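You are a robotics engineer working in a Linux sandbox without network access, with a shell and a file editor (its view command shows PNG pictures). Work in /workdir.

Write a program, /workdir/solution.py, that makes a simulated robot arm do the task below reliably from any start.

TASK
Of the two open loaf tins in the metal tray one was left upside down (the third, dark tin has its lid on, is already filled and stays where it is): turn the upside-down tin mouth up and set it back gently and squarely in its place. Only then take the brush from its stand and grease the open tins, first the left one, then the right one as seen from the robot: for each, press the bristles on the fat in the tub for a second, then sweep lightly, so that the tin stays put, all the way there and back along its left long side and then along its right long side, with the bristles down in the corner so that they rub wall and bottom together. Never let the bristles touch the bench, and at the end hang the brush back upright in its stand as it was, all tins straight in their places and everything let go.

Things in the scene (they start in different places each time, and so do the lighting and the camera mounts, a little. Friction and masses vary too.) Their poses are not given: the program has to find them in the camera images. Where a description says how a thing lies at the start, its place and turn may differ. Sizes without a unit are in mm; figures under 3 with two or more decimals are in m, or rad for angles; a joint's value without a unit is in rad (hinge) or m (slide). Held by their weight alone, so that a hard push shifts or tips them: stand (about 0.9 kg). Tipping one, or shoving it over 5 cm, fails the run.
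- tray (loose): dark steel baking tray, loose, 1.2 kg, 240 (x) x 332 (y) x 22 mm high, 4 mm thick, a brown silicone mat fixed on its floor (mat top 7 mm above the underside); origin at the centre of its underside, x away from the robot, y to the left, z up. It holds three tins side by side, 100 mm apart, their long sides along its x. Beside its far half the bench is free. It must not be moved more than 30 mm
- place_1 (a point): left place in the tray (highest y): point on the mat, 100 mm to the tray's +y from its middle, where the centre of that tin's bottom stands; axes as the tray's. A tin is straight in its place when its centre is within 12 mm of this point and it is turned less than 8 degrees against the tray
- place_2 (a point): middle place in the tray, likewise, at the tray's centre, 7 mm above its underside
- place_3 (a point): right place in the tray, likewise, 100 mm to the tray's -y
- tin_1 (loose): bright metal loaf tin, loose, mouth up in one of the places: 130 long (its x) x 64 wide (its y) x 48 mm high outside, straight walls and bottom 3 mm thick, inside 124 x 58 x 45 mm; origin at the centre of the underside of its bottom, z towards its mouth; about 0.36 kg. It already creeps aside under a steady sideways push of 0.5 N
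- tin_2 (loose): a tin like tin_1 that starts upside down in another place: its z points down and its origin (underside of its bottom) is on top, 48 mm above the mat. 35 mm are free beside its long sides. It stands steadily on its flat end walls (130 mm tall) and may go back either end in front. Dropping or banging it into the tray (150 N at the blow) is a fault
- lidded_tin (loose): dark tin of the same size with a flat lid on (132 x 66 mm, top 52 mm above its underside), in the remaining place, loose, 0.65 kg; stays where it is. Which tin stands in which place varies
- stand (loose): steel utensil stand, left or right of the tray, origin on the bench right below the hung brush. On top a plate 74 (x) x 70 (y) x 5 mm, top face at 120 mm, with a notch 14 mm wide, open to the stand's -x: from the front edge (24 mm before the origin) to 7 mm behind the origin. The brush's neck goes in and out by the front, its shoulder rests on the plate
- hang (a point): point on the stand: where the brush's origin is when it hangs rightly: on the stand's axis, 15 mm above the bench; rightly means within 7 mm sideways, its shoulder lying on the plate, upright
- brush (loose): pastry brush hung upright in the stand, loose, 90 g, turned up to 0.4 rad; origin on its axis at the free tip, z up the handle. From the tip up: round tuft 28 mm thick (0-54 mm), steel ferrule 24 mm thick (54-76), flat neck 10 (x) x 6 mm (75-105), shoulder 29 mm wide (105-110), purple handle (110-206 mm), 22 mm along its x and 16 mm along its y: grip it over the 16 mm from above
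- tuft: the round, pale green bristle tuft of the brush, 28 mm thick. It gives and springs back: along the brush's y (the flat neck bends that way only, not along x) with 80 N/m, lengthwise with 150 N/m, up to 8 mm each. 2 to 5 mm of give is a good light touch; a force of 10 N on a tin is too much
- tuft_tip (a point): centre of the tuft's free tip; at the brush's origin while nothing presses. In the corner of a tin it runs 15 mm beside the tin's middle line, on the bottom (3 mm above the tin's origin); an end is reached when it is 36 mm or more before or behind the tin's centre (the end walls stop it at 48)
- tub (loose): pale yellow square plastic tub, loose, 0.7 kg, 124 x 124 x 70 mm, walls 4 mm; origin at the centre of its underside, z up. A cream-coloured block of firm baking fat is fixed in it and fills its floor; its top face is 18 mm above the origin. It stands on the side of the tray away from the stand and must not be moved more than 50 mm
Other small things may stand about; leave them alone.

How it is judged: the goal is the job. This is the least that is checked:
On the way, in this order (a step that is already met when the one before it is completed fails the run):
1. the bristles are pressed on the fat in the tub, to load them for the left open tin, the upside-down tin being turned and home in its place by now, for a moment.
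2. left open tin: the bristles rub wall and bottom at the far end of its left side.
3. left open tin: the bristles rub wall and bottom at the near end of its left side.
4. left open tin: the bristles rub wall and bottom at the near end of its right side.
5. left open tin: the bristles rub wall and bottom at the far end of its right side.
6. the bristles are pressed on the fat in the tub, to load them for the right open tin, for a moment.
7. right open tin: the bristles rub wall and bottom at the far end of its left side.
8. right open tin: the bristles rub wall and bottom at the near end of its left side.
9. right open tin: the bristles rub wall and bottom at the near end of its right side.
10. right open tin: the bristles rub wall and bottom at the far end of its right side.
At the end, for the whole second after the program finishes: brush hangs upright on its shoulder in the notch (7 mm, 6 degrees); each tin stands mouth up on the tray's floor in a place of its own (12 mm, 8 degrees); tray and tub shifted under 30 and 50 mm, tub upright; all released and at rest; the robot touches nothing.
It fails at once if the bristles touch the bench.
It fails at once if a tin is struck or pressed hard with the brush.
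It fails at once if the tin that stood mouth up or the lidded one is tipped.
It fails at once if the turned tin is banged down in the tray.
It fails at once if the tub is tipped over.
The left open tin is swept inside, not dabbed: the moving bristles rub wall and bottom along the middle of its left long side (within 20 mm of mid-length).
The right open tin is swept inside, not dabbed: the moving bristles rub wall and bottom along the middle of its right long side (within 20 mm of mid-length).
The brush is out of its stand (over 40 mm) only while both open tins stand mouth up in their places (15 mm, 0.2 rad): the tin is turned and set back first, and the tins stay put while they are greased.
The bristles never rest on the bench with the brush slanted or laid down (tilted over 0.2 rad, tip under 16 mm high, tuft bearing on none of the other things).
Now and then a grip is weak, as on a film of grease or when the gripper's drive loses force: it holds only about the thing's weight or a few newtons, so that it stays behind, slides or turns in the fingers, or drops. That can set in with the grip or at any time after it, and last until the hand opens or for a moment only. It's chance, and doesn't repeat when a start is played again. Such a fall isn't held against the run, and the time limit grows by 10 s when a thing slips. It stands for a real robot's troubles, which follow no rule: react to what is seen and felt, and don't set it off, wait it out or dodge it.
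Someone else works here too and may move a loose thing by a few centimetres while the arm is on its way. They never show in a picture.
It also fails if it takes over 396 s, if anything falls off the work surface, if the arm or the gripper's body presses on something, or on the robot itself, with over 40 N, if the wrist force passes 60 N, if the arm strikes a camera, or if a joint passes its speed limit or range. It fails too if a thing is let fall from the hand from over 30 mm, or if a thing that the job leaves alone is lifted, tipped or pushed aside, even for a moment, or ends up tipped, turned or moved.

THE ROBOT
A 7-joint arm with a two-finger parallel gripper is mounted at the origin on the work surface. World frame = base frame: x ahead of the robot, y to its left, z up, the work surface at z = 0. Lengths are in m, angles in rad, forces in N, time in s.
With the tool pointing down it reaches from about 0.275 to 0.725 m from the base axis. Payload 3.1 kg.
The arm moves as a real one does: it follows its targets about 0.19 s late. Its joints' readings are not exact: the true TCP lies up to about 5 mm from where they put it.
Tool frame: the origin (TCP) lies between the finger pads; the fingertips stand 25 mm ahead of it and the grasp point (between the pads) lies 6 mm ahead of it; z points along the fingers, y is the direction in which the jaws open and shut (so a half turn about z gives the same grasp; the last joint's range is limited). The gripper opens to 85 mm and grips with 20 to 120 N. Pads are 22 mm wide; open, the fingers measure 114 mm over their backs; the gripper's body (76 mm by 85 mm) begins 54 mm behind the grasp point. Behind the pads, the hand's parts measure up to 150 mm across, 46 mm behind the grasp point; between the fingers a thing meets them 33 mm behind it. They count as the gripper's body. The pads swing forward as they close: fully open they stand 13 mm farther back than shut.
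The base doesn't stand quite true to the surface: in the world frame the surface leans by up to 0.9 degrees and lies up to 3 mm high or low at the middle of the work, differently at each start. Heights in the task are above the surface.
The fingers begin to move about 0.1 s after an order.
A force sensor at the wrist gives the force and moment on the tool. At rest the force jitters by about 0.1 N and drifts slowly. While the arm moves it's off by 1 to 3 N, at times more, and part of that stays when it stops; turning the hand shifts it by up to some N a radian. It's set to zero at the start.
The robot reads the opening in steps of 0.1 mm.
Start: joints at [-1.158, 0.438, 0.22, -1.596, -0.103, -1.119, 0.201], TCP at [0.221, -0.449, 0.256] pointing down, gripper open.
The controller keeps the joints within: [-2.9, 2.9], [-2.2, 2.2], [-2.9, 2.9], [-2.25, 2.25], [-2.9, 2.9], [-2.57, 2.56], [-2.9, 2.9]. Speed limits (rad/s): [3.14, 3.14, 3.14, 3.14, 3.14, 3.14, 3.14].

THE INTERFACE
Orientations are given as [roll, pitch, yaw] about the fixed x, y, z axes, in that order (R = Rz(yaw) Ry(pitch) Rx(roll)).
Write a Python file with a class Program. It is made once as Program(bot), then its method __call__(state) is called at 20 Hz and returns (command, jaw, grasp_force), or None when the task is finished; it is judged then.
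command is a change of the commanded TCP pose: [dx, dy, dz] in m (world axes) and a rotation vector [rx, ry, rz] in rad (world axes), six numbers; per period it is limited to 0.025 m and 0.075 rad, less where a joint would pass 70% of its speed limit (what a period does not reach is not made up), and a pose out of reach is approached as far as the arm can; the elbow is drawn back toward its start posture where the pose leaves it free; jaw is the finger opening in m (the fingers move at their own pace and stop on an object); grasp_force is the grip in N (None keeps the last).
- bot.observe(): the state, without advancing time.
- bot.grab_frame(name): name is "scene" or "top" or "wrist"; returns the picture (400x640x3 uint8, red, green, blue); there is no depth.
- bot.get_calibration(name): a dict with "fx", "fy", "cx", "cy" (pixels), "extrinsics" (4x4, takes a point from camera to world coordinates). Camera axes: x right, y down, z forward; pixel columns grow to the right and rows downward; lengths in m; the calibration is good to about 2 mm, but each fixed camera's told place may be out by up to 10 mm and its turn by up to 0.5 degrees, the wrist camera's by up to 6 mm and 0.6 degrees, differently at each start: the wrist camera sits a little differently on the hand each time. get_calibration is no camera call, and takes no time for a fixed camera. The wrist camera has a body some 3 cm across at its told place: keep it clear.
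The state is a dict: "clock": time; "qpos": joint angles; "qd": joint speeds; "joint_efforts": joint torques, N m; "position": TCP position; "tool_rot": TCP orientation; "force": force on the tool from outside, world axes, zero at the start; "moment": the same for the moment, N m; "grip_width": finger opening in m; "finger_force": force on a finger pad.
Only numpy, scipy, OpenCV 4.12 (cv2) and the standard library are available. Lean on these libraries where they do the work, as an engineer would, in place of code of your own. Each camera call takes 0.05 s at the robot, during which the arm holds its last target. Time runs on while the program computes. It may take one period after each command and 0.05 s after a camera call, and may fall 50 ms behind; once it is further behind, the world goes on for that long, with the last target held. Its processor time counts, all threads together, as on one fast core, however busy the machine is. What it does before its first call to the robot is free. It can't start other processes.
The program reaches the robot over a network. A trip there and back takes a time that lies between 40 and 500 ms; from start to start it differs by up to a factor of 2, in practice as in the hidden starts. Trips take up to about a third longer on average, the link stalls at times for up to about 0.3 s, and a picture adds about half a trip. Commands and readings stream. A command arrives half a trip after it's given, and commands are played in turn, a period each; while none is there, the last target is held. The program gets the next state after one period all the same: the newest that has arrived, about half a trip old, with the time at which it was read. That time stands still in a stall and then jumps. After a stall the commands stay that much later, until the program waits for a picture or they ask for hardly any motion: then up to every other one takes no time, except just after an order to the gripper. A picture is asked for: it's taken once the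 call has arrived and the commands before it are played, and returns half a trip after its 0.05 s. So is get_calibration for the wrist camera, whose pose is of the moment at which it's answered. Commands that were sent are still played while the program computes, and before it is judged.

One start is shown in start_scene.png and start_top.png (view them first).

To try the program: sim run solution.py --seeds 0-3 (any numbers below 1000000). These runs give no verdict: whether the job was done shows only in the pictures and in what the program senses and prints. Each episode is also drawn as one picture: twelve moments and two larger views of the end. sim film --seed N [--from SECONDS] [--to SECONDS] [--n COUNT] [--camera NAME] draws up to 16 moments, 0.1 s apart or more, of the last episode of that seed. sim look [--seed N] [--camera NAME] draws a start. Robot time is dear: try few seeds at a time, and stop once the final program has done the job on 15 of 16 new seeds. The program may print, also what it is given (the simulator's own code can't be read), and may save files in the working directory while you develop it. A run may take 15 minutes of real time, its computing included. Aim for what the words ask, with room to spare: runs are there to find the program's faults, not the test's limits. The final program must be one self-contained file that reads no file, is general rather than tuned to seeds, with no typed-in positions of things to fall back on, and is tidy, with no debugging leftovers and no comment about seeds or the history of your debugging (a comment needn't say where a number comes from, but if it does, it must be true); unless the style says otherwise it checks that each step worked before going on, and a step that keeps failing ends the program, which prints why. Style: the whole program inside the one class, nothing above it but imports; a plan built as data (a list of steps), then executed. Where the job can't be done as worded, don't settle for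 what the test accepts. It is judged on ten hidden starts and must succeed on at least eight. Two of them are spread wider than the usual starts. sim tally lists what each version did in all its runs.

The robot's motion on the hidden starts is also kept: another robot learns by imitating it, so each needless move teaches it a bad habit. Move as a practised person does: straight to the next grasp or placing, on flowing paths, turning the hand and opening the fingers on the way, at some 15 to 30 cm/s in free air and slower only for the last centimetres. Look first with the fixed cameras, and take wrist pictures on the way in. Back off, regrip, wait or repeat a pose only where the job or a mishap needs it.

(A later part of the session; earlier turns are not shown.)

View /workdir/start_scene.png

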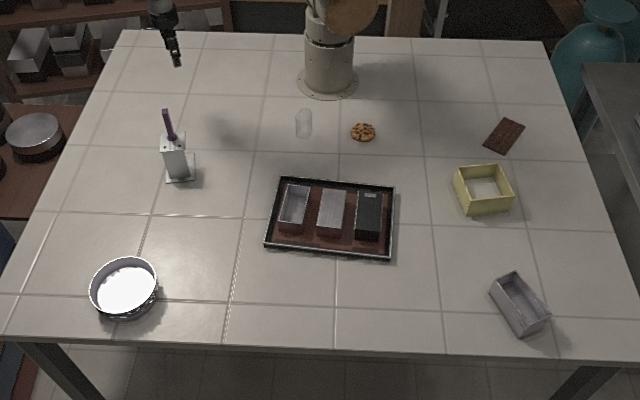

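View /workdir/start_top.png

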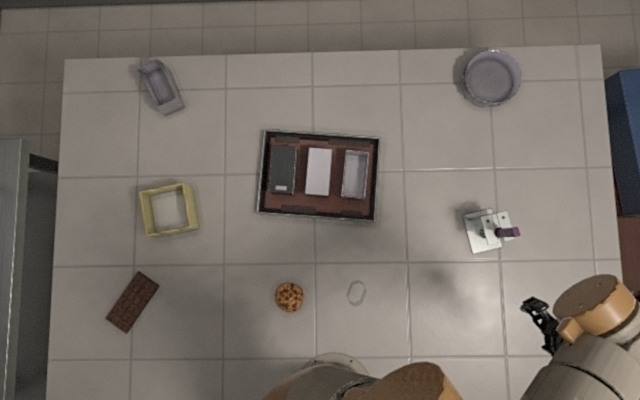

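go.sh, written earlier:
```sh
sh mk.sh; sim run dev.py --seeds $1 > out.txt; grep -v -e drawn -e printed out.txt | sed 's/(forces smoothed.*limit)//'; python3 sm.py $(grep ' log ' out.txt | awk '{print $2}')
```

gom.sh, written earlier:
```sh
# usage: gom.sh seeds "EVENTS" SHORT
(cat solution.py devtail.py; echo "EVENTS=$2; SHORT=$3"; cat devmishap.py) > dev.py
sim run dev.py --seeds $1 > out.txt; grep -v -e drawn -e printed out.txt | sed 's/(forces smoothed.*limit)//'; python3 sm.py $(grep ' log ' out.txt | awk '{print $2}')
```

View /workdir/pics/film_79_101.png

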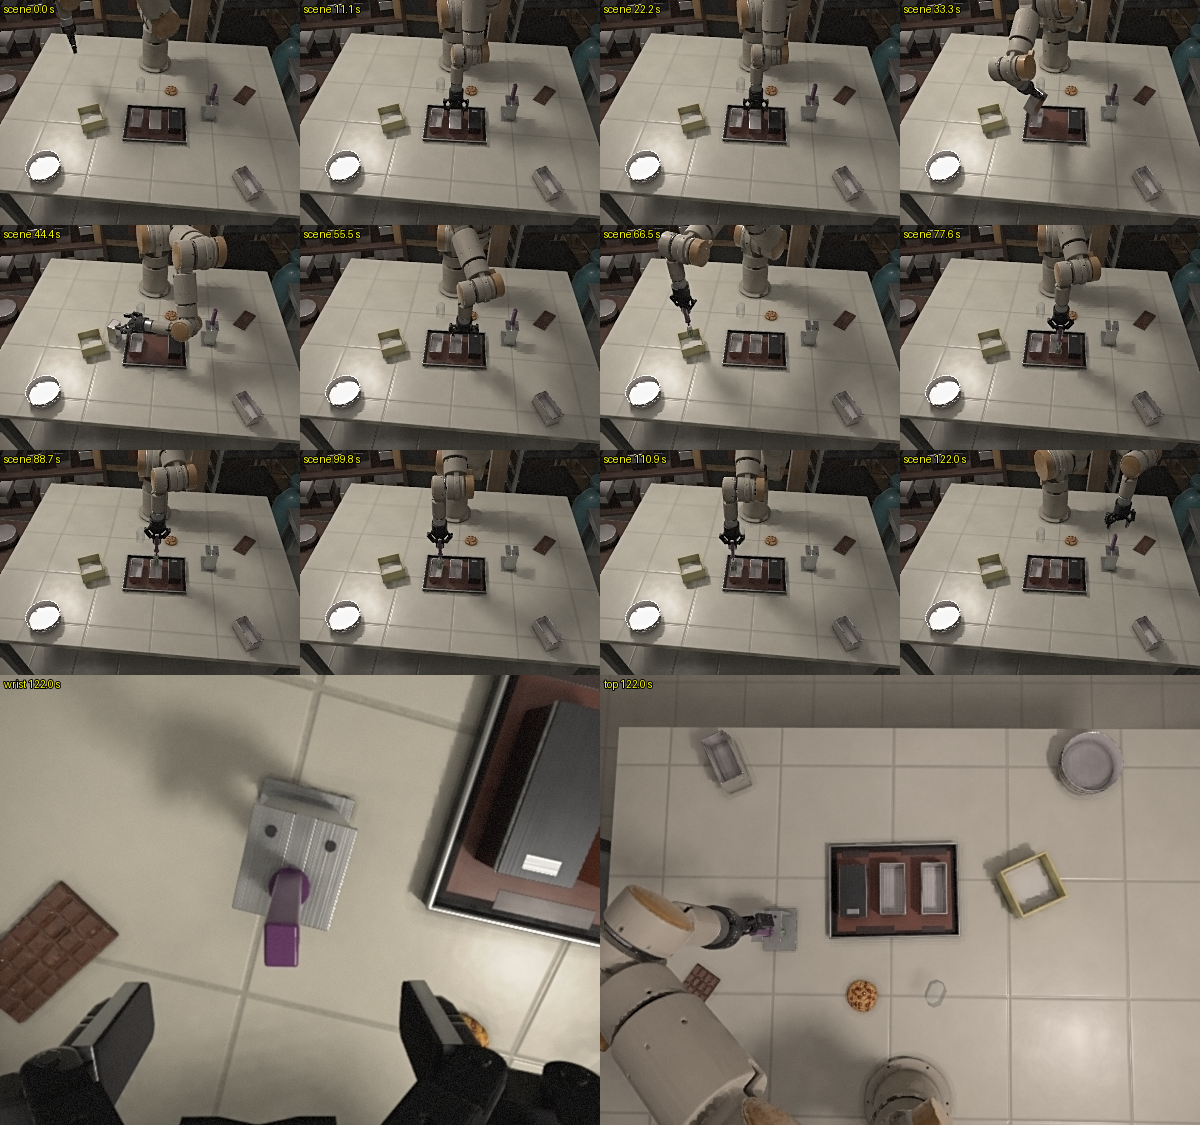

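```bash
cd /workdir && cat go.sh gom.sh devtail.py devmishap.py st.py; ls
```

```text
sh mk.sh; sim run dev.py --seeds $1 > out.txt; grep -v -e drawn -e printed out.txt | sed 's/(forces smoothed.*limit)//'; python3 sm.py $(grep ' log ' out.txt | awk '{print $2}')
# usage: gom.sh seeds "EVENTS" SHORT
rmdir data/ticket* 2>/dev/null
(cat solution.py devtail.py; echo "EVENTS=$2; SHORT=$3"; cat devmishap.py) > dev.py
sim run dev.py --seeds $1 > out.txt; grep -v -e drawn -e printed out.txt | sed 's/(forces smoothed.*limit)//'; python3 sm.py $(grep ' log ' out.txt | awk '{print $2}')

Base=Program
import pickle,os,time
class Program(Base):
    def __init__(s,bot):
        s.id='%d%s'%(time.time(),os.urandom(2).hex()); s.F=open('data/run_%s.pkl'%s.id,'wb'); s.n=0; print('log',s.id[-4:])
        Base.__init__(s,bot)
    def put(s,k,v): pickle.dump((k,v),s.F); s.F.flush()
    def __call__(s,st):
        try: r=Base.__call__(s,st)
        except Exception:
            import traceback; print(traceback.format_exc()); r=None
        s.put('states',(st,getattr(s,'target',None),s.jaw))
        return r
    def make_view(s,picture,lens,T):
        v=Base.make_view(s,picture,lens,T); v.n=s.n; s.n+=1; s.put('pics',(picture,lens,T,s.state)); s.put('white',s.white); return v
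    def fit(s,v,parts,T,spread,*a,**k):
        r=Base.fit(s,v,parts,T,spread,*a,**k)
        if 1:
            s.put('fits',(v.n,parts(v,r[0]) if callable(parts) else parts,r[0],r[1]))
        return r
    def note(s,*a):
        s.put('notes',(s.state['clock'],s.n-1,a))

Logged=Program
class Program(Logged):
    def __init__(s,bot):
        s.rng=np.random.default_rng(); s.ev=EVENTS[s.ticket()%len(EVENTS)]; s.grips=0; s.t0=None; s.was=None; s.done=False
        s.at=s.rng.uniform(*s.ev[2]); print('event',s.ev,'at %.2f'%s.at)
        if SHORT==2: s.PLAN=[("survey",),("skip",),("take_brush",),("load_brush",),("grease","left"),("hang_brush",),("check_brush",)]
        if SHORT==1: s.PLAN=[("survey",),("turn_tin",),("find_any",)]
        Logged.__init__(s,bot)
    def ticket(s):
        for i in range(99):
            try: os.mkdir('data/ticket%d'%i); return i
            except OSError: pass
    def survey(s):
        Logged.survey(s)
        if SHORT==3:
            def sh():
                a=s.rng.uniform(0,6.3); print('shift %.0f deg'%np.degrees(a)); return s.pose((.04*np.cos(a),.04*np.sin(a),0))
            T=sh(); s.tray=T@s.tray; s.tins={k:T@t for k,t in s.tins.items()}; s.tub=sh()@s.tub; s.stand=sh()@s.stand
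    def skip(s):
        s.tins={k:T for k,T in s.tins.items() if T[2,2]>0}; s.confirmed=set(s.tins)
    def find_any(s):
        s.jaw=s.OPEN
        yield from s.travel(s.route(s.last_pose(), s.over_stand(s.brush_lean())))
        s.check_tins()
    def __call__(s,st):
        r=Logged.__call__(s,st)
        if r is None: return r
        if s.held and not s.was:
            s.grips+=1
            if s.grips==s.ev[0]: s.t0=st['clock']; s.w=st['grip_width']
        if s.was and not s.held and s.t0 is not None: s.done=True
        s.was=s.held
        if s.t0 is not None and not s.done and s.at<st['clock']-s.t0<s.at+s.ev[3]:
            return r[0],s.w+s.ev[1],r[2]
        return r
from show import *
np.set_printoptions(precision=1,suppress=True,linewidth=200)
L=load(sys.argv[1]);a=sys.argv[2:]
step=int(a.pop()) if len(a)%2 else 1
for t0,t1 in zip(a[::2],a[1::2]):
  for st,tg,jaw in [s for s in L['states'] if float(t0)<=s[0]['clock']<=float(t1)][::step]:
    print('%.2f'%st['clock'],st['position']*1e3,(st['position']-tg[:3])*1e3,'F',st['force'],'M',(st['moment']*100).round(),'qd %.3f'%np.abs(st['qd']).max(),'w %.1f ff %.0f jaw %.0f'%(st['grip_width']*1e3,st['finger_force'],jaw*1e3))
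  print()
crop.py
data
dev.py
devmishap.py
devtail.py
e1.py
e2.py
e3.py
e4.py
e5.py
e6.py
e7.py
e8.py
e9.py
ed.py
exp1.py
fin.py
go.sh
gom.sh
ik.py
kin.py
mk.sh
mos.py
off.py
out.txt
pics
plot.py
probe.py
probe2.py
rp.py
show.py
sm.py
solution.py
st.py
start_scene.png
start_top.png
t1.py
t10.py
t11.py
t12.py
t13.py
t14.py
t2.py
t20.py
t21.py
t22.py
t23.py
t24.py
t25.py
t26.py
t27.py
t28.py
t29.py
t3.py
t30.py
t31.py
t32.py
t33.py
t4.py
t5.py
t6.py
t7.py
t8.py
t9.py
v1.py
v10_notes.py
v2.py
v3.py
v9.py
vis.py
```

```bash
cd /workdir && sed -i 's/s.route(s.last_pose(), s.over_stand(s.brush_lean()))/s.route(s.last_pose(), s.hand_pose(s.apply(s.stand,(-0.005,0,0.28)),0.0,s.brush_lean()))/' devmishap.py
sed -i 's/; python3 sm.py.*//' go.sh gom.sh
sh gom.sh 101,103 "[(99,0,(1,2),0)]" 1
```

```bash
cd /workdir && sim film --seed 101 --from 6 --to 24 --n 16 --camera wrist
```

```text
seed 101: ran (34.96 s, 1.36 s of it while the program computed)
  peaks : {'wrist_N': 16.46, 'joint_speed': 0.54}
    event (99, 0, (1, 2), 0) at 1.52
    log 2c6d
     32.9 s  tin 2 is 1.1 mm and 0.4 degrees off its place
     32.9 s  tin 3 is 1.4 mm and 1.2 degrees off its place
     32.9 s  done
seed 103: ran (32.88 s, 1.06 s of it while the program computed)
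  peaks : {'wrist_N': 15.75, 'joint_speed': 0.56}
    event (99, 0, (1, 2), 0) at 1.81
    log 0b51
     30.9 s  tin 1 is 3.3 mm and 0.4 degrees off its place
     30.9 s  tin 2 is 1.7 mm and 0.0 degrees off its place
     30.9 s  done
2 run
```

```text
picture: /workdir/pics/part_5_101.png
```

```bash
cd /workdir && python3 st.py 2c6d 6.5 10.5 17.5 21.5; python3 st.py 0b51 6 9 2
```

```text
6.51 [495.9  35.6 129.6] [ 4.7 -0.4 75.5] F [-0.6 -1.   0.3] M [ 0. 18. -3.] qd 0.577 w 85.0 ff 0 jaw 85
6.56 [495.3  35.9 119.2] [ 4.1 -0.2 68.9] F [-0.2 -1.2 -0. ] M [ 1. 22. -3.] qd 0.594 w 85.0 ff 0 jaw 85
6.61 [494.5  36.1 108.5] [ 3.3  0.  61.1] F [-1.1 -0.8 -0.9] M [ 1. 26. -3.] qd 0.575 w 85.0 ff 0 jaw 85
6.66 [493.8  36.2  98.3] [ 2.6  0.1 52.9] F [-0.8 -1.3 -0.2] M [ 1. 25. -2.] qd 0.545 w 85.0 ff 0 jaw 85
6.71 [493.3  36.4  89. ] [ 2.1  0.3 44.9] F [0.5 0.5 0.5] M [-0. 22. -1.] qd 0.489 w 85.0 ff 0 jaw 85
6.76 [492.2  36.5  80.7] [ 1.   0.4 37.1] F [ 0.2 -0.3 -0.3] M [ 3. 22. -3.] qd 0.432 w 85.0 ff 0 jaw 85
6.81 [490.8  36.4  73.2] [-0.4  0.4 29.9] F [-0.4 -0.6 -0.2] M [ 0. 23. -4.] qd 0.381 w 85.0 ff 0 jaw 85
6.86 [489.6  36.2  66.7] [-1.6  0.2 23.4] F [-1.5 -0.6  0.2] M [ 3. 27. -3.] qd 0.337 w 85.0 ff 0 jaw 85
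6.91 [489.1  36.1  61.1] [-2.1  0.1 17.8] F [-1.1 -0.9 -0.5] M [ 1. 24. -3.] qd 0.299 w 85.0 ff 0 jaw 69
6.96 [489.3  36.2  56.4] [-1.9  0.2 13.1] F [-0.7 -0.7 -0.6] M [-0. 22. -3.] qd 0.260 w 85.0 ff 0 jaw 69
7.01 [489.8  36.4  52.5] [-1.5  0.3  9.2] F [-0.9  0.1 -0.4] M [-0. 21. -2.] qd 0.212 w 85.0 ff 0 jaw 69
7.06 [490.   36.3  49.4] [-1.2  0.3  6.1] F [-0.2 -0.4 -0.7] M [ 2. 22. -2.] qd 0.162 w 85.0 ff 0 jaw 69
7.11 [490.2  36.2  47.1] [-1.   0.1  3.8] F [-1.  -0.4 -0.6] M [ 0. 23. -2.] qd 0.152 w 85.0 ff 0 jaw 69
7.16 [490.3  36.1  45.6] [-0.9  0.   1.3] F [-1.3 -1.  -0.1] M [-2. 23. -5.] qd 0.148 w 85.0 ff 0 jaw 67
7.21 [490.5  36.   44.7] [-0.7 -0.1 -0.7] F [-0.9 -0.5 -0.3] M [-1. 23. -3.] qd 0.143 w 85.0 ff 0 jaw 65
7.26 [490.7  35.9  44.2] [-0.5 -0.1 -2.1] F [-0.8 -0.7 -0.3] M [-1. 23. -5.] qd 0.136 w 85.0 ff 0 jaw 64
7.31 [491.   35.9  44. ] [-0.3 -0.1 -2.3] F [-1.3 -0.4 -0.4] M [-0. 26. -3.] qd 0.135 w 80.5 ff 0 jaw 0
7.36 [491.2  35.9  43.9] [-0.  -0.1 -2.4] F [-1.5 -0.7 -0.3] M [-0. 23. -3.] qd 0.134 w 73.9 ff 0 jaw 0
7.41 [491.4  36.   43.9] [ 0.2 -0.  -2.4] F [-1.1 -0.6 -0.1] M [ 0. 22. -3.] qd 0.127 w 69.3 ff 0 jaw 0
7.46 [491.7  36.1  43.9] [ 0.5  0.1 -2.4] F [-1.1 -0.5 -0.6] M [ 1. 25. -3.] qd 0.130 w 69.0 ff 0 jaw 0
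7.51 [492.   36.2  43.9] [ 0.8  0.1 -2.4] F [-1.  -0.6 -0.7] M [-1. 23. -4.] qd 0.123 w 69.0 ff 0 jaw 0
7.56 [492.4  36.4  44.1] [ 1.2  0.3 -2.2] F [-1.  -0.5 -0. ] M [ 0. 22. -4.] qd 0.120 w 67.3 ff 0 jaw 0
7.61 [492.1  36.3  44.1] [ 0.9  0.3 -2.2] F [-0.7 -0.4  0.2] M [ 3. 19. -4.] qd 0.113 w 65.5 ff 0 jaw 0
7.66 [491.5  36.2  44.1] [ 0.3  0.2 -2.2] F [-1.9  1.8  5.6] M [51. 12.  2.] qd 0.104 w 63.9 ff 13 jaw 0
7.71 [491.3  36.2  44.4] [ 0.1  0.1 -1.9] F [ 0.3  0.2 -0.3] M [-1. -1. -1.] qd 0.144 w 63.0 ff 71 jaw 0
7.76 [491.3  36.1  44.4] [ 0.1  0.1 -1.9] F [-0.9  1.3  5.7] M [33. -6.  7.] qd 0.104 w 63.0 ff 72 jaw 0
7.81 [491.4  36.1  44.4] [ 0.1  0.1 -2.1] F [-0.9  1.1  7.1] M [ 21. -17.   3.] qd 0.104 w 63.0 ff 72 jaw 0
7.86 [491.3  36.1  44.4] [ 0.1  0.1 -2.7] F [-0.3  0.7  5.8] M [ 15. -23.   1.] qd 0.104 w 63.0 ff 72 jaw 0
7.91 [491.3  36.1  44.4] [ 0.1  0.1 -3.6] F [0.7 0.3 3.5] M [  9. -29.  -0.] qd 0.102 w 63.0 ff 72 jaw 0
7.96 [491.3  36.1  44.4] [ 0.1  0.1 -5.2] F [ 2.  -0.1  0.7] M [ -4. -39.  -2.] qd 0.100 w 63.0 ff 71 jaw 0
8.01 [491.1  36.   44.4] [-0.1 -0.  -7.5] F [1.9 0.1 0.2] M [  5. -40.   3.] qd 0.099 w 63.0 ff 71 jaw 0
8.06 [490.8  36.   44.4] [ -0.4  -0.1 -10.9] F [ 1.7  0.  -0.1] M [ 12. -41.   2.] qd 0.096 w 63.0 ff 71 jaw 0
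8.11 [490.6  35.9  44.5] [ -0.7  -0.1 -15.3] F [ 1.5 -0.1 -0.5] M [ 14. -41.   2.] qd 0.097 w 63.0 ff 71 jaw 0
8.16 [490.2  35.8  44.6] [ -1.   -0.2 -20.6] F [ 1.3 -0.3 -1.1] M [ 14. -24.   4.] qd 0.096 w 63.0 ff 71 jaw 0
8.21 [489.9  35.7  44.9] [ -1.3  -0.3 -26.6] F [ 0.5 -0.4 -1.9] M [11.  5.  3.] qd 0.089 w 63.0 ff 71 jaw 0
8.26 [489.5  35.5  45.1] [ -1.7  -0.5 -33.5] F [ 0.  -0.5 -3.4] M [ 5. 35. -1.] qd 0.089 w 63.0 ff 71 jaw 0
8.31 [489.   35.4  45.6] [ -2.2  -0.7 -40.5] F [-0.6 -0.8 -4.3] M [-2. 61. -4.] qd 0.083 w 63.0 ff 72 jaw 0
8.36 [489.   35.4  46.6] [ -2.2  -0.7 -47.3] F [ 0.2 -0.7 -4.7] M [-1. 63. -4.] qd 0.079 w 63.0 ff 72 jaw 0
8.41 [489.3  35.5  48.2] [ -1.9  -0.6 -53.5] F [ 0.1 -0.3 -4.9] M [-0. 60. -3.] qd 0.099 w 63.0 ff 72 jaw 0
8.46 [489.6  35.5  50.4] [ -1.6  -0.5 -59.1] F [-0.4 -0.5 -5. ] M [ 0. 56. -3.] qd 0.144 w 63.0 ff 72 jaw 0
8.51 [489.7  35.5  53.5] [ -1.5  -0.6 -63.8] F [-1.  -0.7 -4.7] M [-1. 59. -2.] qd 0.201 w 63.0 ff 72 jaw 0
8.56 [489.7  35.3  57.5] [ -1.5  -0.8 -67.7] F [-0.7 -0.8 -4.9] M [ 0. 60. -3.] qd 0.278 w 63.0 ff 72 jaw 0
8.61 [489.6  35.   62.5] [ -1.7  -1.  -70.7] F [-1.2 -0.4 -4.4] M [ 1. 57. -6.] qd 0.388 w 63.0 ff 72 jaw 0
8.66 [489.2  34.9  68.4] [ -2.   -1.1 -72.9] F [-0.8 -1.6 -5. ] M [-7. 56. -6.] qd 0.541 w 63.0 ff 72 jaw 0
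8.71 [488.8  35.7  74.7] [ -2.4  -0.1 -74.7] F [-0.5 -0.7 -3.8] M [ 2. 59. -3.] qd 0.711 w 63.0 ff 72 jaw 0
8.76 [488.5  36.5  81.4] [ -2.7   1.2 -75.7] F [-0.7 -0.7 -3.9] M [ 2. 56. -3.] qd 0.902 w 63.0 ff 72 jaw 0
8.81 [488.2  36.9  88.4] [ -2.8   2.9 -75.4] F [-1.  -1.  -3.5] M [ 1. 54. -4.] qd 1.083 w 63.0 ff 72 jaw 0
8.86 [488.1  37.4  95.7] [ -2.7   5.7 -73.6] F [-0.7 -1.  -4.9] M [-0. 50. -3.] qd 1.236 w 63.0 ff 72 jaw 0
8.91 [488.2  37.7 103.2] [ -2.4   9.5 -70. ] F [-1.3 -0.6 -5. ] M [-1. 44. -4.] qd 1.356 w 63.0 ff 72 jaw 0
8.96 [488.4  38.  110.8] [ -1.7  14.4 -64.9] F [-1.1 -1.  -4.3] M [ 0. 42. -1.] qd 1.440 w 63.0 ff 72 jaw 0
9.01 [488.7  38.1 118.5] [ -1.   20.  -58.4] F [-1.4 -0.7 -3.4] M [-2. 36. -4.] qd 1.489 w 63.0 ff 72 jaw 0
9.06 [488.9  38.2 126.4] [ -0.2  26.2 -51. ] F [-0.6 -1.  -3.8] M [-2. 27. -2.] qd 1.519 w 63.0 ff 72 jaw 0
9.11 [489.1  38.2 134.3] [  0.5  32.7 -43.2] F [-1.1  0.1 -4.3] M [-1. 21. -4.] qd 1.530 w 63.0 ff 72 jaw 0
9.16 [489.2  38.2 142.2] [  1.2  39.1 -35.3] F [-0.1 -0.7 -5.2] M [ 0. 15. -4.] qd 1.508 w 63.0 ff 72 jaw 0
9.21 [489.4  37.9 150.8] [  2.   45.3 -26.7] F [-1.1 -0.4 -5. ] M [ 4. 20. -2.] qd 1.481 w 63.0 ff 72 jaw 0
9.26 [490.8  37.  159.9] [  3.9  50.9 -17.6] F [-0.5 -0.7 -2.3] M [ 6. -0. -3.] qd 1.388 w 63.0 ff 72 jaw 0
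9.31 [491.5  35.2 166.8] [  5.2  55.6 -10.7] F [-0.8  0.8 -3. ] M [12. -6. -2.] qd 1.317 w 63.0 ff 72 jaw 0
9.36 [491.6  31.8 171.8] [ 5.8 58.7 -5.7] F [-0.6  1.2 -4.4] M [ 8. -5. -3.] qd 1.223 w 63.0 ff 72 jaw 0
9.41 [491.4  27.6 175.4] [ 6.2 61.  -2.1] F [-1.  -0.7 -3.2] M [  4. -17.  -1.] qd 1.130 w 63.0 ff 72 jaw 0
9.46 [490.8  23.1 177.6] [ 6.1 63.   0.1] F [-0.8 -0.3 -2.8] M [  6. -17.  -4.] qd 1.055 w 63.0 ff 72 jaw 0
9.51 [490.   17.9 178.9] [ 5.9 64.3  1.3] F [-0.3  0.9 -3.7] M [  2. -22.  -4.] qd 0.990 w 63.0 ff 72 jaw 0
9.56 [489.3  12.  179.6] [ 5.8 64.9  2.1] F [-1.1  0.3 -3.1] M [ -2. -28.  -5.] qd 0.933 w 63.0 ff 72 jaw 0
9.61 [488.7   5.8 180. ] [ 5.7 65.1  2.4] F [-0.7 -0.2 -3.6] M [ -7. -35.  -4.] qd 0.890 w 63.0 ff 72 jaw 0
9.66 [488.   -0.6 180.1] [ 5.6 65.3  2.6] F [-0.9  0.1 -3.2] M [-10. -39.  -4.] qd 0.852 w 63.0 ff 72 jaw 0
9.71 [487.5  -7.  180.1] [ 5.6 65.4  2.6] F [-0.7  0.8 -3.3] M [-13. -42.  -4.] qd 0.817 w 63.0 ff 72 jaw 0
9.76 [486.9 -13.4 180.1] [ 5.6 65.4  2.6] F [ 0.3 -0.2 -3.2] M [-20. -47.  -2.] qd 0.781 w 63.0 ff 72 jaw 0
9.81 [486.4 -19.8 180. ] [ 5.6 65.5  2.5] F [-0.7 -0.6 -0.7] M [-25. -50.  -3.] qd 0.746 w 63.0 ff 72 jaw 0
9.86 [485.9 -26.3 179.9] [ 5.7 65.5  2.4] F [-1.3  0.1 -1.7] M [-30. -55.  -4.] qd 0.711 w 63.0 ff 72 jaw 0
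9.91 [485.3 -32.8 179.8] [ 5.7 65.6  2.3] F [ 0.1  0.  -1.6] M [-36. -58.  -2.] qd 0.676 w 63.0 ff 72 jaw 0
9.96 [484.8 -39.3 179.7] [ 5.8 65.6  2.1] F [ 0.2  0.7 -3. ] M [-42. -60.  -2.] qd 0.645 w 63.0 ff 72 jaw 0
10.01 [484.3 -45.8 179.5] [ 5.8 65.6  2. ] F [-0.4 -0.1 -3.6] M [-47. -60.  -3.] qd 0.654 w 63.0 ff 72 jaw 0
10.06 [483.7 -52.3 179.4] [ 5.8 65.5  1.9] F [-0.9  0.2 -3.4] M [-55. -60.  -4.] qd 0.666 w 63.0 ff 72 jaw 0
10.11 [483.2 -58.8 179.2] [ 5.9 65.5  1.7] F [-0.3  0.4 -3.2] M [-61. -63.  -2.] qd 0.676 w 63.0 ff 72 jaw 0
10.16 [482.7 -65.3 179.1] [ 5.9 65.5  1.6] F [-0.3 -0.4 -3.9] M [-67. -62.  -3.] qd 0.686 w 63.0 ff 72 jaw 0
10.21 [482.1 -71.8 178.9] [ 5.9 65.4  1.4] F [-0.2 -0.3 -4.2] M [-73. -62.  -2.] qd 0.693 w 63.0 ff 72 jaw 0
10.26 [481.5 -78.4 178.8] [ 5.9 65.4  1.2] F [ 0.6  0.4 -3.8] M [-81. -61.  -0.] qd 0.700 w 63.0 ff 72 jaw 0
10.31 [481.  -84.9 178.6] [ 5.9 65.3  1.1] F [ 0.4 -0.5 -3.1] M [-88. -58.  -1.] qd 0.707 w 63.0 ff 72 jaw 0
10.36 [480.4 -91.5 178.5] [ 5.8 65.3  0.9] F [-0.1 -0.3 -2.6] M [-96. -56.  -2.] qd 0.713 w 63.0 ff 72 jaw 0
10.41 [479.8 -98.  178.3] [ 5.8 65.2  0.8] F [-0.   0.2 -1.9] M [-101.  -51.   -3.] qd 0.718 w 63.0 ff 72 jaw 0
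10.46 [ 479.2 -104.6  178.2] [ 5.8 65.1  0.6] F [-0.3 -0.3 -2.5] M [-109.  -48.   -4.] qd 0.719 w 63.0 ff 72 jaw 0

17.54 [ 474.  -193.1  177.3] [ -3.9 -10.4  -4.8] F [ 0.3 -0.1  0.5] M [-63.  27.  -1.] qd 0.540 w 85.0 ff 0 jaw 85
17.59 [ 474.3 -192.   178.1] [ -4.  -10.3  -4.5] F [0.5 0.1 0.1] M [-62.  25.  -2.] qd 0.532 w 85.0 ff 0 jaw 85
17.64 [ 474.6 -190.9  178.8] [ -4.1 -10.2  -4.2] F [0.2 0.1 0.2] M [-59.  25.   1.] qd 0.565 w 85.0 ff 0 jaw 85
17.69 [ 474.9 -189.8  179.6] [ -4.1 -10.   -3.8] F [0.9 0.2 0.5] M [-56.  23.  -1.] qd 0.589 w 85.0 ff 0 jaw 85
17.74 [ 475.1 -188.7  180.3] [-4.2 -9.9 -3.5] F [-0.5  0.1  1.3] M [-53.  23.  -1.] qd 0.619 w 85.0 ff 0 jaw 85
17.79 [ 475.4 -187.6  180.9] [-4.3 -9.8 -3.1] F [ 0.6 -0.2  1.3] M [-49.  22.   2.] qd 0.643 w 85.0 ff 0 jaw 85
17.84 [ 475.6 -186.5  181.5] [-4.5 -9.7 -2.8] F [1.5 0.5 0.6] M [-44.  19.   1.] qd 0.675 w 85.0 ff 0 jaw 85
17.89 [ 475.9 -185.4  182.1] [-4.6 -9.6 -2.4] F [ 0.   0.1 -0. ] M [-45.  18.   0.] qd 0.701 w 85.0 ff 0 jaw 85
17.94 [ 476.1 -184.4  182.6] [-4.7 -9.6 -2. ] F [-0.2 -0.3 -0.1] M [-38.  16.  -0.] qd 0.730 w 85.0 ff 0 jaw 85
17.99 [ 476.3 -183.3  183.1] [-4.8 -9.5 -1.6] F [ 0.1 -0.2  0.2] M [-39.  18.   3.] qd 0.752 w 85.0 ff 0 jaw 85
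18.04 [ 476.6 -182.2  183.5] [-5.  -9.4 -1.2] F [ 0.3 -0.5  0.1] M [-32.  15.   0.] qd 0.778 w 85.0 ff 0 jaw 85
18.09 [ 476.8 -181.2  184. ] [-5.1 -9.4 -0.7] F [0.9 0.1 0. ] M [-30.  12.  -1.] qd 0.819 w 85.0 ff 0 jaw 85
18.14 [ 477.1 -180.1  184.3] [-5.2 -9.3 -0.3] F [ 0.2  0.7 -0.2] M [-28.  11.   2.] qd 0.854 w 85.0 ff 0 jaw 85
18.19 [ 477.3 -179.1  184.6] [-5.4 -9.2  0.1] F [-0.3  0.5 -0.3] M [-23.  11.   1.] qd 0.887 w 85.0 ff 0 jaw 85
18.24 [ 477.6 -178.   184.9] [-5.5 -9.2  0.5] F [-0.2  0.5  0.9] M [-20.   9.  -1.] qd 0.919 w 85.0 ff 0 jaw 85
18.29 [ 477.8 -177.   185.1] [-5.6 -9.1  0.9] F [-0.1 -0.4  0.2] M [-14.   8.  -1.] qd 0.943 w 85.0 ff 0 jaw 85
18.34 [ 478.  -175.9  185.3] [-5.7 -9.1  1.4] F [ 0.  -0.2  0.7] M [-13.   6.  -0.] qd 0.966 w 85.0 ff 0 jaw 85
18.39 [ 478.3 -174.9  185.4] [-5.8 -9.   1.8] F [ 0.1 -0.3  0.5] M [-9.  3.  1.] qd 0.976 w 85.0 ff 0 jaw 85
18.44 [ 478.7 -173.9  186.4] [-5.8 -9.   3.1] F [ 0.2  0.3 -0.6] M [-3.  4.  1.] qd 0.983 w 85.0 ff 0 jaw 85
18.49 [ 479.8 -173.2  188.3] [-5.  -9.3  5.5] F [0.5 0.1 0.7] M [-1.  4.  3.] qd 0.982 w 85.0 ff 0 jaw 85
18.54 [ 481.4 -172.3  189.3] [-3.8 -9.4  6.9] F [ 0.6 -1.2  0.4] M [ 3.  1. -1.] qd 0.977 w 85.0 ff 0 jaw 85
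18.59 [ 482.9 -171.2  189.2] [-2.6 -9.3  7.3] F [ 0.6 -0.7  0.1] M [ 7. -3.  2.] qd 0.963 w 85.0 ff 0 jaw 85
18.64 [ 483.4 -169.9  188.9] [-2.5 -9.   7.5] F [ 0.5 -0.9  0.4] M [11. -9.  1.] qd 0.948 w 85.0 ff 0 jaw 85
18.69 [ 482.7 -168.6  188. ] [-3.6 -8.6  7.3] F [ 0.5 -1.   0.7] M [13. -1.  2.] qd 0.925 w 85.0 ff 0 jaw 85
18.74 [ 481.7 -167.3  186.9] [-5.  -8.3  6.8] F [ 0.2 -0.6  0.8] M [17. -7.  0.] qd 0.896 w 85.0 ff 0 jaw 85
18.79 [ 480.9 -166.   185.9] [-6.2 -8.1  6.4] F [-0.1 -0.6 -0.4] M [21. -2.  1.] qd 0.870 w 85.0 ff 0 jaw 85
18.84 [ 481.1 -165.   185.3] [-6.4 -8.   6.5] F [-0.6 -0.3  0.3] M [25. -7.  1.] qd 0.833 w 85.0 ff 0 jaw 85
18.89 [ 481.6 -164.   184.9] [-6.2 -8.   6.8] F [ 0.2 -0.5 -0.2] M [28. -8.  3.] qd 0.799 w 85.0 ff 0 jaw 85
18.94 [ 482.1 -163.   184.4] [-6. -8.  7.] F [ 0.4 -0.8  0.1] M [ 32. -10.   2.] qd 0.765 w 85.0 ff 0 jaw 85
18.99 [ 482.5 -162.   183.8] [-6.  -7.9  7.2] F [ 0.7 -0.1 -0.2] M [ 34. -11.   4.] qd 0.726 w 85.0 ff 0 jaw 85
19.04 [ 482.9 -161.   183.1] [-6.  -7.9  7.3] F [ 0.7 -0.5  0.1] M [ 37. -14.   1.] qd 0.692 w 85.0 ff 0 jaw 85
19.09 [ 483.2 -160.   182.4] [-6.1 -8.   7.4] F [ 0.2 -0.9 -0.1] M [ 43. -15.   2.] qd 0.654 w 85.0 ff 0 jaw 85
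19.14 [ 483.5 -159.1  181.6] [-6.1 -8.   7.5] F [-0.3 -0.6 -0.3] M [ 45. -17.   0.] qd 0.616 w 85.0 ff 0 jaw 85
19.19 [ 483.9 -158.1  180.8] [-6.1 -8.   7.6] F [-0.4 -0.3 -0.4] M [ 50. -19.   2.] qd 0.576 w 85.0 ff 0 jaw 85
19.24 [ 484.3 -157.2  180. ] [-6.  -8.1  7.6] F [ 0.6 -0.1 -0.1] M [ 50. -17.   2.] qd 0.539 w 85.0 ff 0 jaw 85
19.29 [ 484.7 -156.2  179.1] [-6.  -8.1  7.7] F [ 0.2 -1.1 -0.5] M [ 54. -20.   1.] qd 0.560 w 85.0 ff 0 jaw 85
19.34 [ 485.1 -155.3  178.2] [-6.  -8.2  7.7] F [ 0.2 -0.6 -1.1] M [ 56. -19.   2.] qd 0.572 w 85.0 ff 0 jaw 85
19.39 [ 485.4 -154.4  177.3] [-6.  -8.3  7.7] F [ 0.2 -0.5  0.3] M [ 60. -20.   2.] qd 0.586 w 85.0 ff 0 jaw 85
19.44 [ 485.8 -153.6  176.4] [-5.9 -8.3  7.6] F [-0.2 -0.6  0.2] M [ 62. -22.   2.] qd 0.600 w 85.0 ff 0 jaw 85
19.49 [ 486.2 -152.7  175.4] [-5.8 -8.1  7.3] F [-0.1 -0.7 -0.4] M [ 65. -23.   2.] qd 0.613 w 85.0 ff 0 jaw 85
19.54 [ 486.6 -151.8  174.4] [-5.7 -7.8  6.9] F [-0.4 -0.8  0.3] M [ 66. -23.   2.] qd 0.620 w 85.0 ff 0 jaw 85
19.59 [ 486.9 -150.9  173.4] [-5.4 -7.3  6.2] F [-0.1 -0.5 -0.3] M [ 69. -24.   2.] qd 0.630 w 85.0 ff 0 jaw 85
19.64 [ 487.3 -150.1  172.4] [-5.2 -6.7  5.4] F [-0.9  0.5 -0.8] M [ 70. -24.   3.] qd 0.636 w 85.0 ff 0 jaw 85
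19.69 [ 487.7 -149.2  171.3] [-4.8 -6.   4.5] F [-0.3  0.4  0.6] M [ 72. -25.   0.] qd 0.641 w 85.0 ff 0 jaw 85
19.74 [ 488.1 -148.4  170.3] [-4.5 -5.2  3.4] F [-0.5 -0.6 -0.3] M [ 76. -28.   3.] qd 0.640 w 85.0 ff 0 jaw 85
19.79 [ 488.4 -147.5  169.1] [-4.1 -4.3  2.3] F [ 0.1 -0.8 -0.9] M [ 78. -29.   3.] qd 0.637 w 85.0 ff 0 jaw 85
19.84 [ 488.8 -146.6  167.9] [-3.8 -3.4  1.1] F [ 0.  -0.5 -0.6] M [ 82. -30.   2.] qd 0.615 w 85.0 ff 0 jaw 85
19.89 [ 489.  -145.8  166.5] [-3.5 -2.6 -0.3] F [ 0.1 -0.5 -0.9] M [ 81. -29.   2.] qd 0.570 w 85.0 ff 0 jaw 85
19.94 [ 489.2 -145.   165.2] [-3.3 -1.8 -1.6] F [-0.1 -0.6 -1. ] M [ 83. -33.   3.] qd 0.499 w 85.0 ff 0 jaw 85
19.99 [ 489.3 -144.3  164. ] [-3.2 -1.1 -2.8] F [ 0.3 -0.8 -1.4] M [ 88. -30.   3.] qd 0.409 w 85.0 ff 0 jaw 85
20.04 [ 489.3 -143.8  163.2] [-3.2 -0.6 -3.6] F [ 0.4 -0.8 -0.8] M [ 88. -33.   1.] qd 0.306 w 85.0 ff 0 jaw 85
20.09 [ 489.5 -143.6  163.1] [-3.  -0.4 -3.7] F [ 0.2 -0.9 -1.2] M [ 88. -32.   2.] qd 0.222 w 85.0 ff 0 jaw 85
20.14 [ 490.1 -143.8  164. ] [-2.5 -0.6 -2.8] F [ 0.2 -0.  -0.2] M [ 86. -31.   3.] qd 0.150 w 85.0 ff 0 jaw 85
20.19 [ 490.7 -144.1  165.1] [-1.9 -0.9 -1.7] F [-0.4 -0.6 -0.3] M [ 83. -34.   3.] qd 0.102 w 85.0 ff 0 jaw 85
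20.24 [ 491.1 -144.1  165.9] [-1.4 -0.9 -0.9] F [-0.4 -0.6 -0.5] M [ 84. -31.   4.] qd 0.069 w 85.0 ff 0 jaw 85
20.29 [ 491.5 -144.   166.4] [-1.1 -0.8 -0.4] F [-0.5 -1.  -0.3] M [ 84. -34.   3.] qd 0.050 w 85.0 ff 0 jaw 85
20.34 [ 491.7 -143.8  166.7] [-0.7 -0.3 -0.2] F [-0.2 -0.6 -0.7] M [ 86. -31.   3.] qd 0.039 w 85.0 ff 0 jaw 85
20.95 [ 492.3 -143.5  167.4] [0.1 0.7 1. ] F [-0.2 -1.2 -0.4] M [ 85. -29.   3.] qd 0.004 w 85.0 ff 0 jaw 85
21.00 [ 492.2 -143.5  167.4] [0.6 2.5 2.2] F [-0.2 -1.1 -0.5] M [ 86. -30.   3.] qd 0.005 w 85.0 ff 0 jaw 85
21.05 [ 492.1 -143.5  167.4] [1.6 5.9 4.4] F [-0.4 -1.2 -0.6] M [ 85. -31.   3.] qd 0.005 w 85.0 ff 0 jaw 85
21.10 [ 492.1 -143.5  167.3] [ 3.  10.6  7.7] F [-0.4 -1.  -0.6] M [ 85. -31.   3.] qd 0.004 w 85.0 ff 0 jaw 85
21.15 [ 492.  -143.5  167.3] [ 4.7 16.1 12.1] F [-0.3 -0.9 -0.5] M [ 86. -31.   3.] qd 0.004 w 85.0 ff 0 jaw 85
21.20 [ 492.  -143.5  167.3] [ 6.4 21.5 17.2] F [-0.5 -0.8 -0.6] M [ 86. -31.   3.] qd 0.006 w 85.0 ff 0 jaw 85
21.25 [ 492.  -143.5  167.3] [ 7.8 26.1 22.7] F [-0.1 -0.8 -0.5] M [ 85. -32.   2.] qd 0.004 w 85.0 ff 0 jaw 85
21.30 [ 491.9 -143.5  167.3] [ 8.8 29.4 28.3] F [-0.3 -1.1 -0.5] M [ 87. -30.   3.] qd 0.010 w 85.0 ff 0 jaw 85
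21.35 [ 491.9 -143.7  167.2] [ 9.4 31.  33.5] F [-0.6 -0.7 -0.3] M [ 85. -29.   1.] qd 0.046 w 85.0 ff 0 jaw 85
21.40 [ 492.3 -144.2  166.5] [10.  31.2 37.9] F [ 0.  -0.6 -0.4] M [ 83. -29.   2.] qd 0.086 w 85.0 ff 0 jaw 85
21.45 [ 492.9 -145.   165.3] [10.6 30.6 41.6] F [ 0.7 -0.7 -1.1] M [ 84. -29.   5.] qd 0.133 w 85.0 ff 0 jaw 85
21.50 [ 492.9 -146.3  163.4] [10.6 29.2 44.4] F [ 0.1 -0.4  0.2] M [ 82. -29.   7.] qd 0.180 w 85.0 ff 0 jaw 85

6.01 [529.7 -93.4  43.4] [-1.  -0.1 -1.7] F [-0.6  0.6 -0.7] M [  7. -29.  -3.] qd 0.044 w 81.6 ff 0 jaw 65
6.12 [531.  -94.4  43.4] [ 0.3 -1.  -2.7] F [-0.2 -0.   0. ] M [  4. -31.   1.] qd 0.043 w 69.3 ff 0 jaw 0
6.21 [531.3 -94.1  43.3] [ 0.5 -0.7 -2.7] F [-0.4  0.2  0.3] M [  6. -31.  -1.] qd 0.044 w 69.0 ff 0 jaw 0
6.32 [531.3 -93.4  43.7] [ 0.6 -0.  -2.4] F [-0.8  1.3 -0.2] M [ 20. -21.  -5.] qd 0.043 w 65.5 ff 0 jaw 0
6.42 [532.1 -92.9  44.2] [ 1.3  0.5 -1.9] F [ 2.4  1.2 -1.4] M [ 24. -56. -10.] qd 0.032 w 63.0 ff 72 jaw 0
6.51 [531.9 -93.   44.3] [ 1.2  0.4 -2. ] F [ 0.8  0.9 -0.8] M [ 13. -55.  -5.] qd 0.033 w 63.0 ff 72 jaw 0
6.61 [531.6 -93.2  44.4] [ 0.9  0.2 -3.4] F [ 0.   0.3 -2.6] M [  8. -62.  -2.] qd 0.029 w 63.0 ff 72 jaw 0
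6.71 [531.6 -93.1  44.7] [ 0.9  0.2 -7.1] F [-0.4  0.1 -3.7] M [  8. -67.  -1.] qd 0.028 w 63.0 ff 72 jaw 0
6.81 [531.6 -93.1  45.1] [  0.9   0.2 -14.4] F [-0.7  0.3 -3.3] M [ 10. -72.   0.] qd 0.028 w 63.0 ff 72 jaw 0
6.92 [531.1 -93.1  45.6] [  0.3   0.3 -26.1] F [-0.   0.3 -3.8] M [ 11. -71.   0.] qd 0.029 w 63.0 ff 72 jaw 0
7.01 [530.1 -92.9  46.3] [ -0.6   0.5 -41.4] F [ 0.3  0.2 -4.4] M [ 11. -73.   0.] qd 0.053 w 63.0 ff 72 jaw 0
7.11 [529.6 -92.8  50.8] [ -1.1   0.6 -55.4] F [-0.7  1.  -3.8] M [ 11. -70.  -1.] qd 0.117 w 63.0 ff 72 jaw 0
7.21 [530.8 -92.9  60.2] [  0.1   0.4 -65.5] F [-0.7 -0.  -4.7] M [ 11. -63.  -1.] qd 0.210 w 63.0 ff 72 jaw 0
7.31 [533.1 -93.5  74.5] [  2.4  -0.1 -70.6] F [ 1.1 -0.5 -2.9] M [  9. -71.   2.] qd 0.393 w 63.0 ff 72 jaw 0
7.42 [532.9 -92.8  91.8] [  3.1   0.9 -70.1] F [ 0.4  0.  -4.4] M [ 11. -64.  -2.] qd 0.602 w 63.0 ff 72 jaw 0
7.51 [533.5 -91.5 108.6] [  6.4   2.9 -64. ] F [-0.9  1.3 -4.1] M [ 13. -53.  -0.] qd 0.761 w 63.0 ff 72 jaw 0
7.61 [533.9 -90.3 128.6] [ 11.1   5.3 -48.2] F [-0.7 -0.9 -3. ] M [  8. -41.  -0.] qd 0.897 w 63.0 ff 72 jaw 0
7.72 [533.9 -89.6 149.5] [ 16.1   7.5 -28. ] F [-0.1  0.  -3.9] M [ 10. -27.  -0.] qd 0.985 w 63.0 ff 72 jaw 0
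7.82 [532.8 -89.8 165.1] [ 19.7   8.7 -12.4] F [-0.1  0.1 -0.8] M [  6. -14.  -1.] qd 1.079 w 63.0 ff 72 jaw 0
7.92 [529.8 -90.  174.8] [20.7  9.6 -2.7] F [-0.9  0.7 -1.4] M [ 3. -2. -3.] qd 1.122 w 63.0 ff 72 jaw 0
8.02 [524.2 -91.9 179.1] [18.8  8.8  1.6] F [-0.1  0.6 -2.5] M [ 5. 11.  3.] qd 1.281 w 63.0 ff 72 jaw 0
8.11 [518.4 -94.3 180.2] [16.5  7.3  2.7] F [-1.4 -0.6 -3.5] M [-10.  28.   0.] qd 1.462 w 63.0 ff 72 jaw 0
8.21 [513.7 -95.  180.5] [15.3  7.7  3.1] F [-1.  -0.5 -2.8] M [-13.  32.   2.] qd 1.584 w 63.0 ff 72 jaw 0
8.31 [509.5 -96.3 180.6] [14.7  7.4  3.1] F [-0.6 -0.1 -3.5] M [-18.  40.  -1.] qd 1.653 w 63.0 ff 72 jaw 0
8.42 [505.4 -97.8 180.4] [14.5  7.1  3. ] F [-0.6 -0.3 -2.8] M [-25.  50.  -0.] qd 1.703 w 63.0 ff 72 jaw 0
8.52 [501.9 -99.2 180.2] [15.5  7.   2.8] F [-0.6  1.1 -2.8] M [-30.  52.   1.] qd 1.724 w 63.0 ff 72 jaw 0
8.61 [ 499.6 -101.4  180.5] [18.4  6.2  3. ] F [-1.1  1.1 -3.7] M [-29.  66.   5.] qd 1.739 w 63.0 ff 72 jaw 0
8.71 [ 497.4 -104.5  182.7] [21.8  4.8  5.2] F [ 0.1  0.4 -2.7] M [-40.  55.   1.] qd 1.715 w 63.0 ff 72 jaw 0
8.81 [ 492.2 -105.9  181.5] [22.4  5.   4. ] F [ 0.8  0.2 -3.4] M [-58.  49.  -5.] qd 1.647 w 63.0 ff 72 jaw 0
8.92 [ 483.8 -105.8  178.7] [19.8  6.8  1.2] F [-1.8  1.6 -3.5] M [-62.  71.   3.] qd 1.451 w 63.0 ff 72 jaw 0
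```

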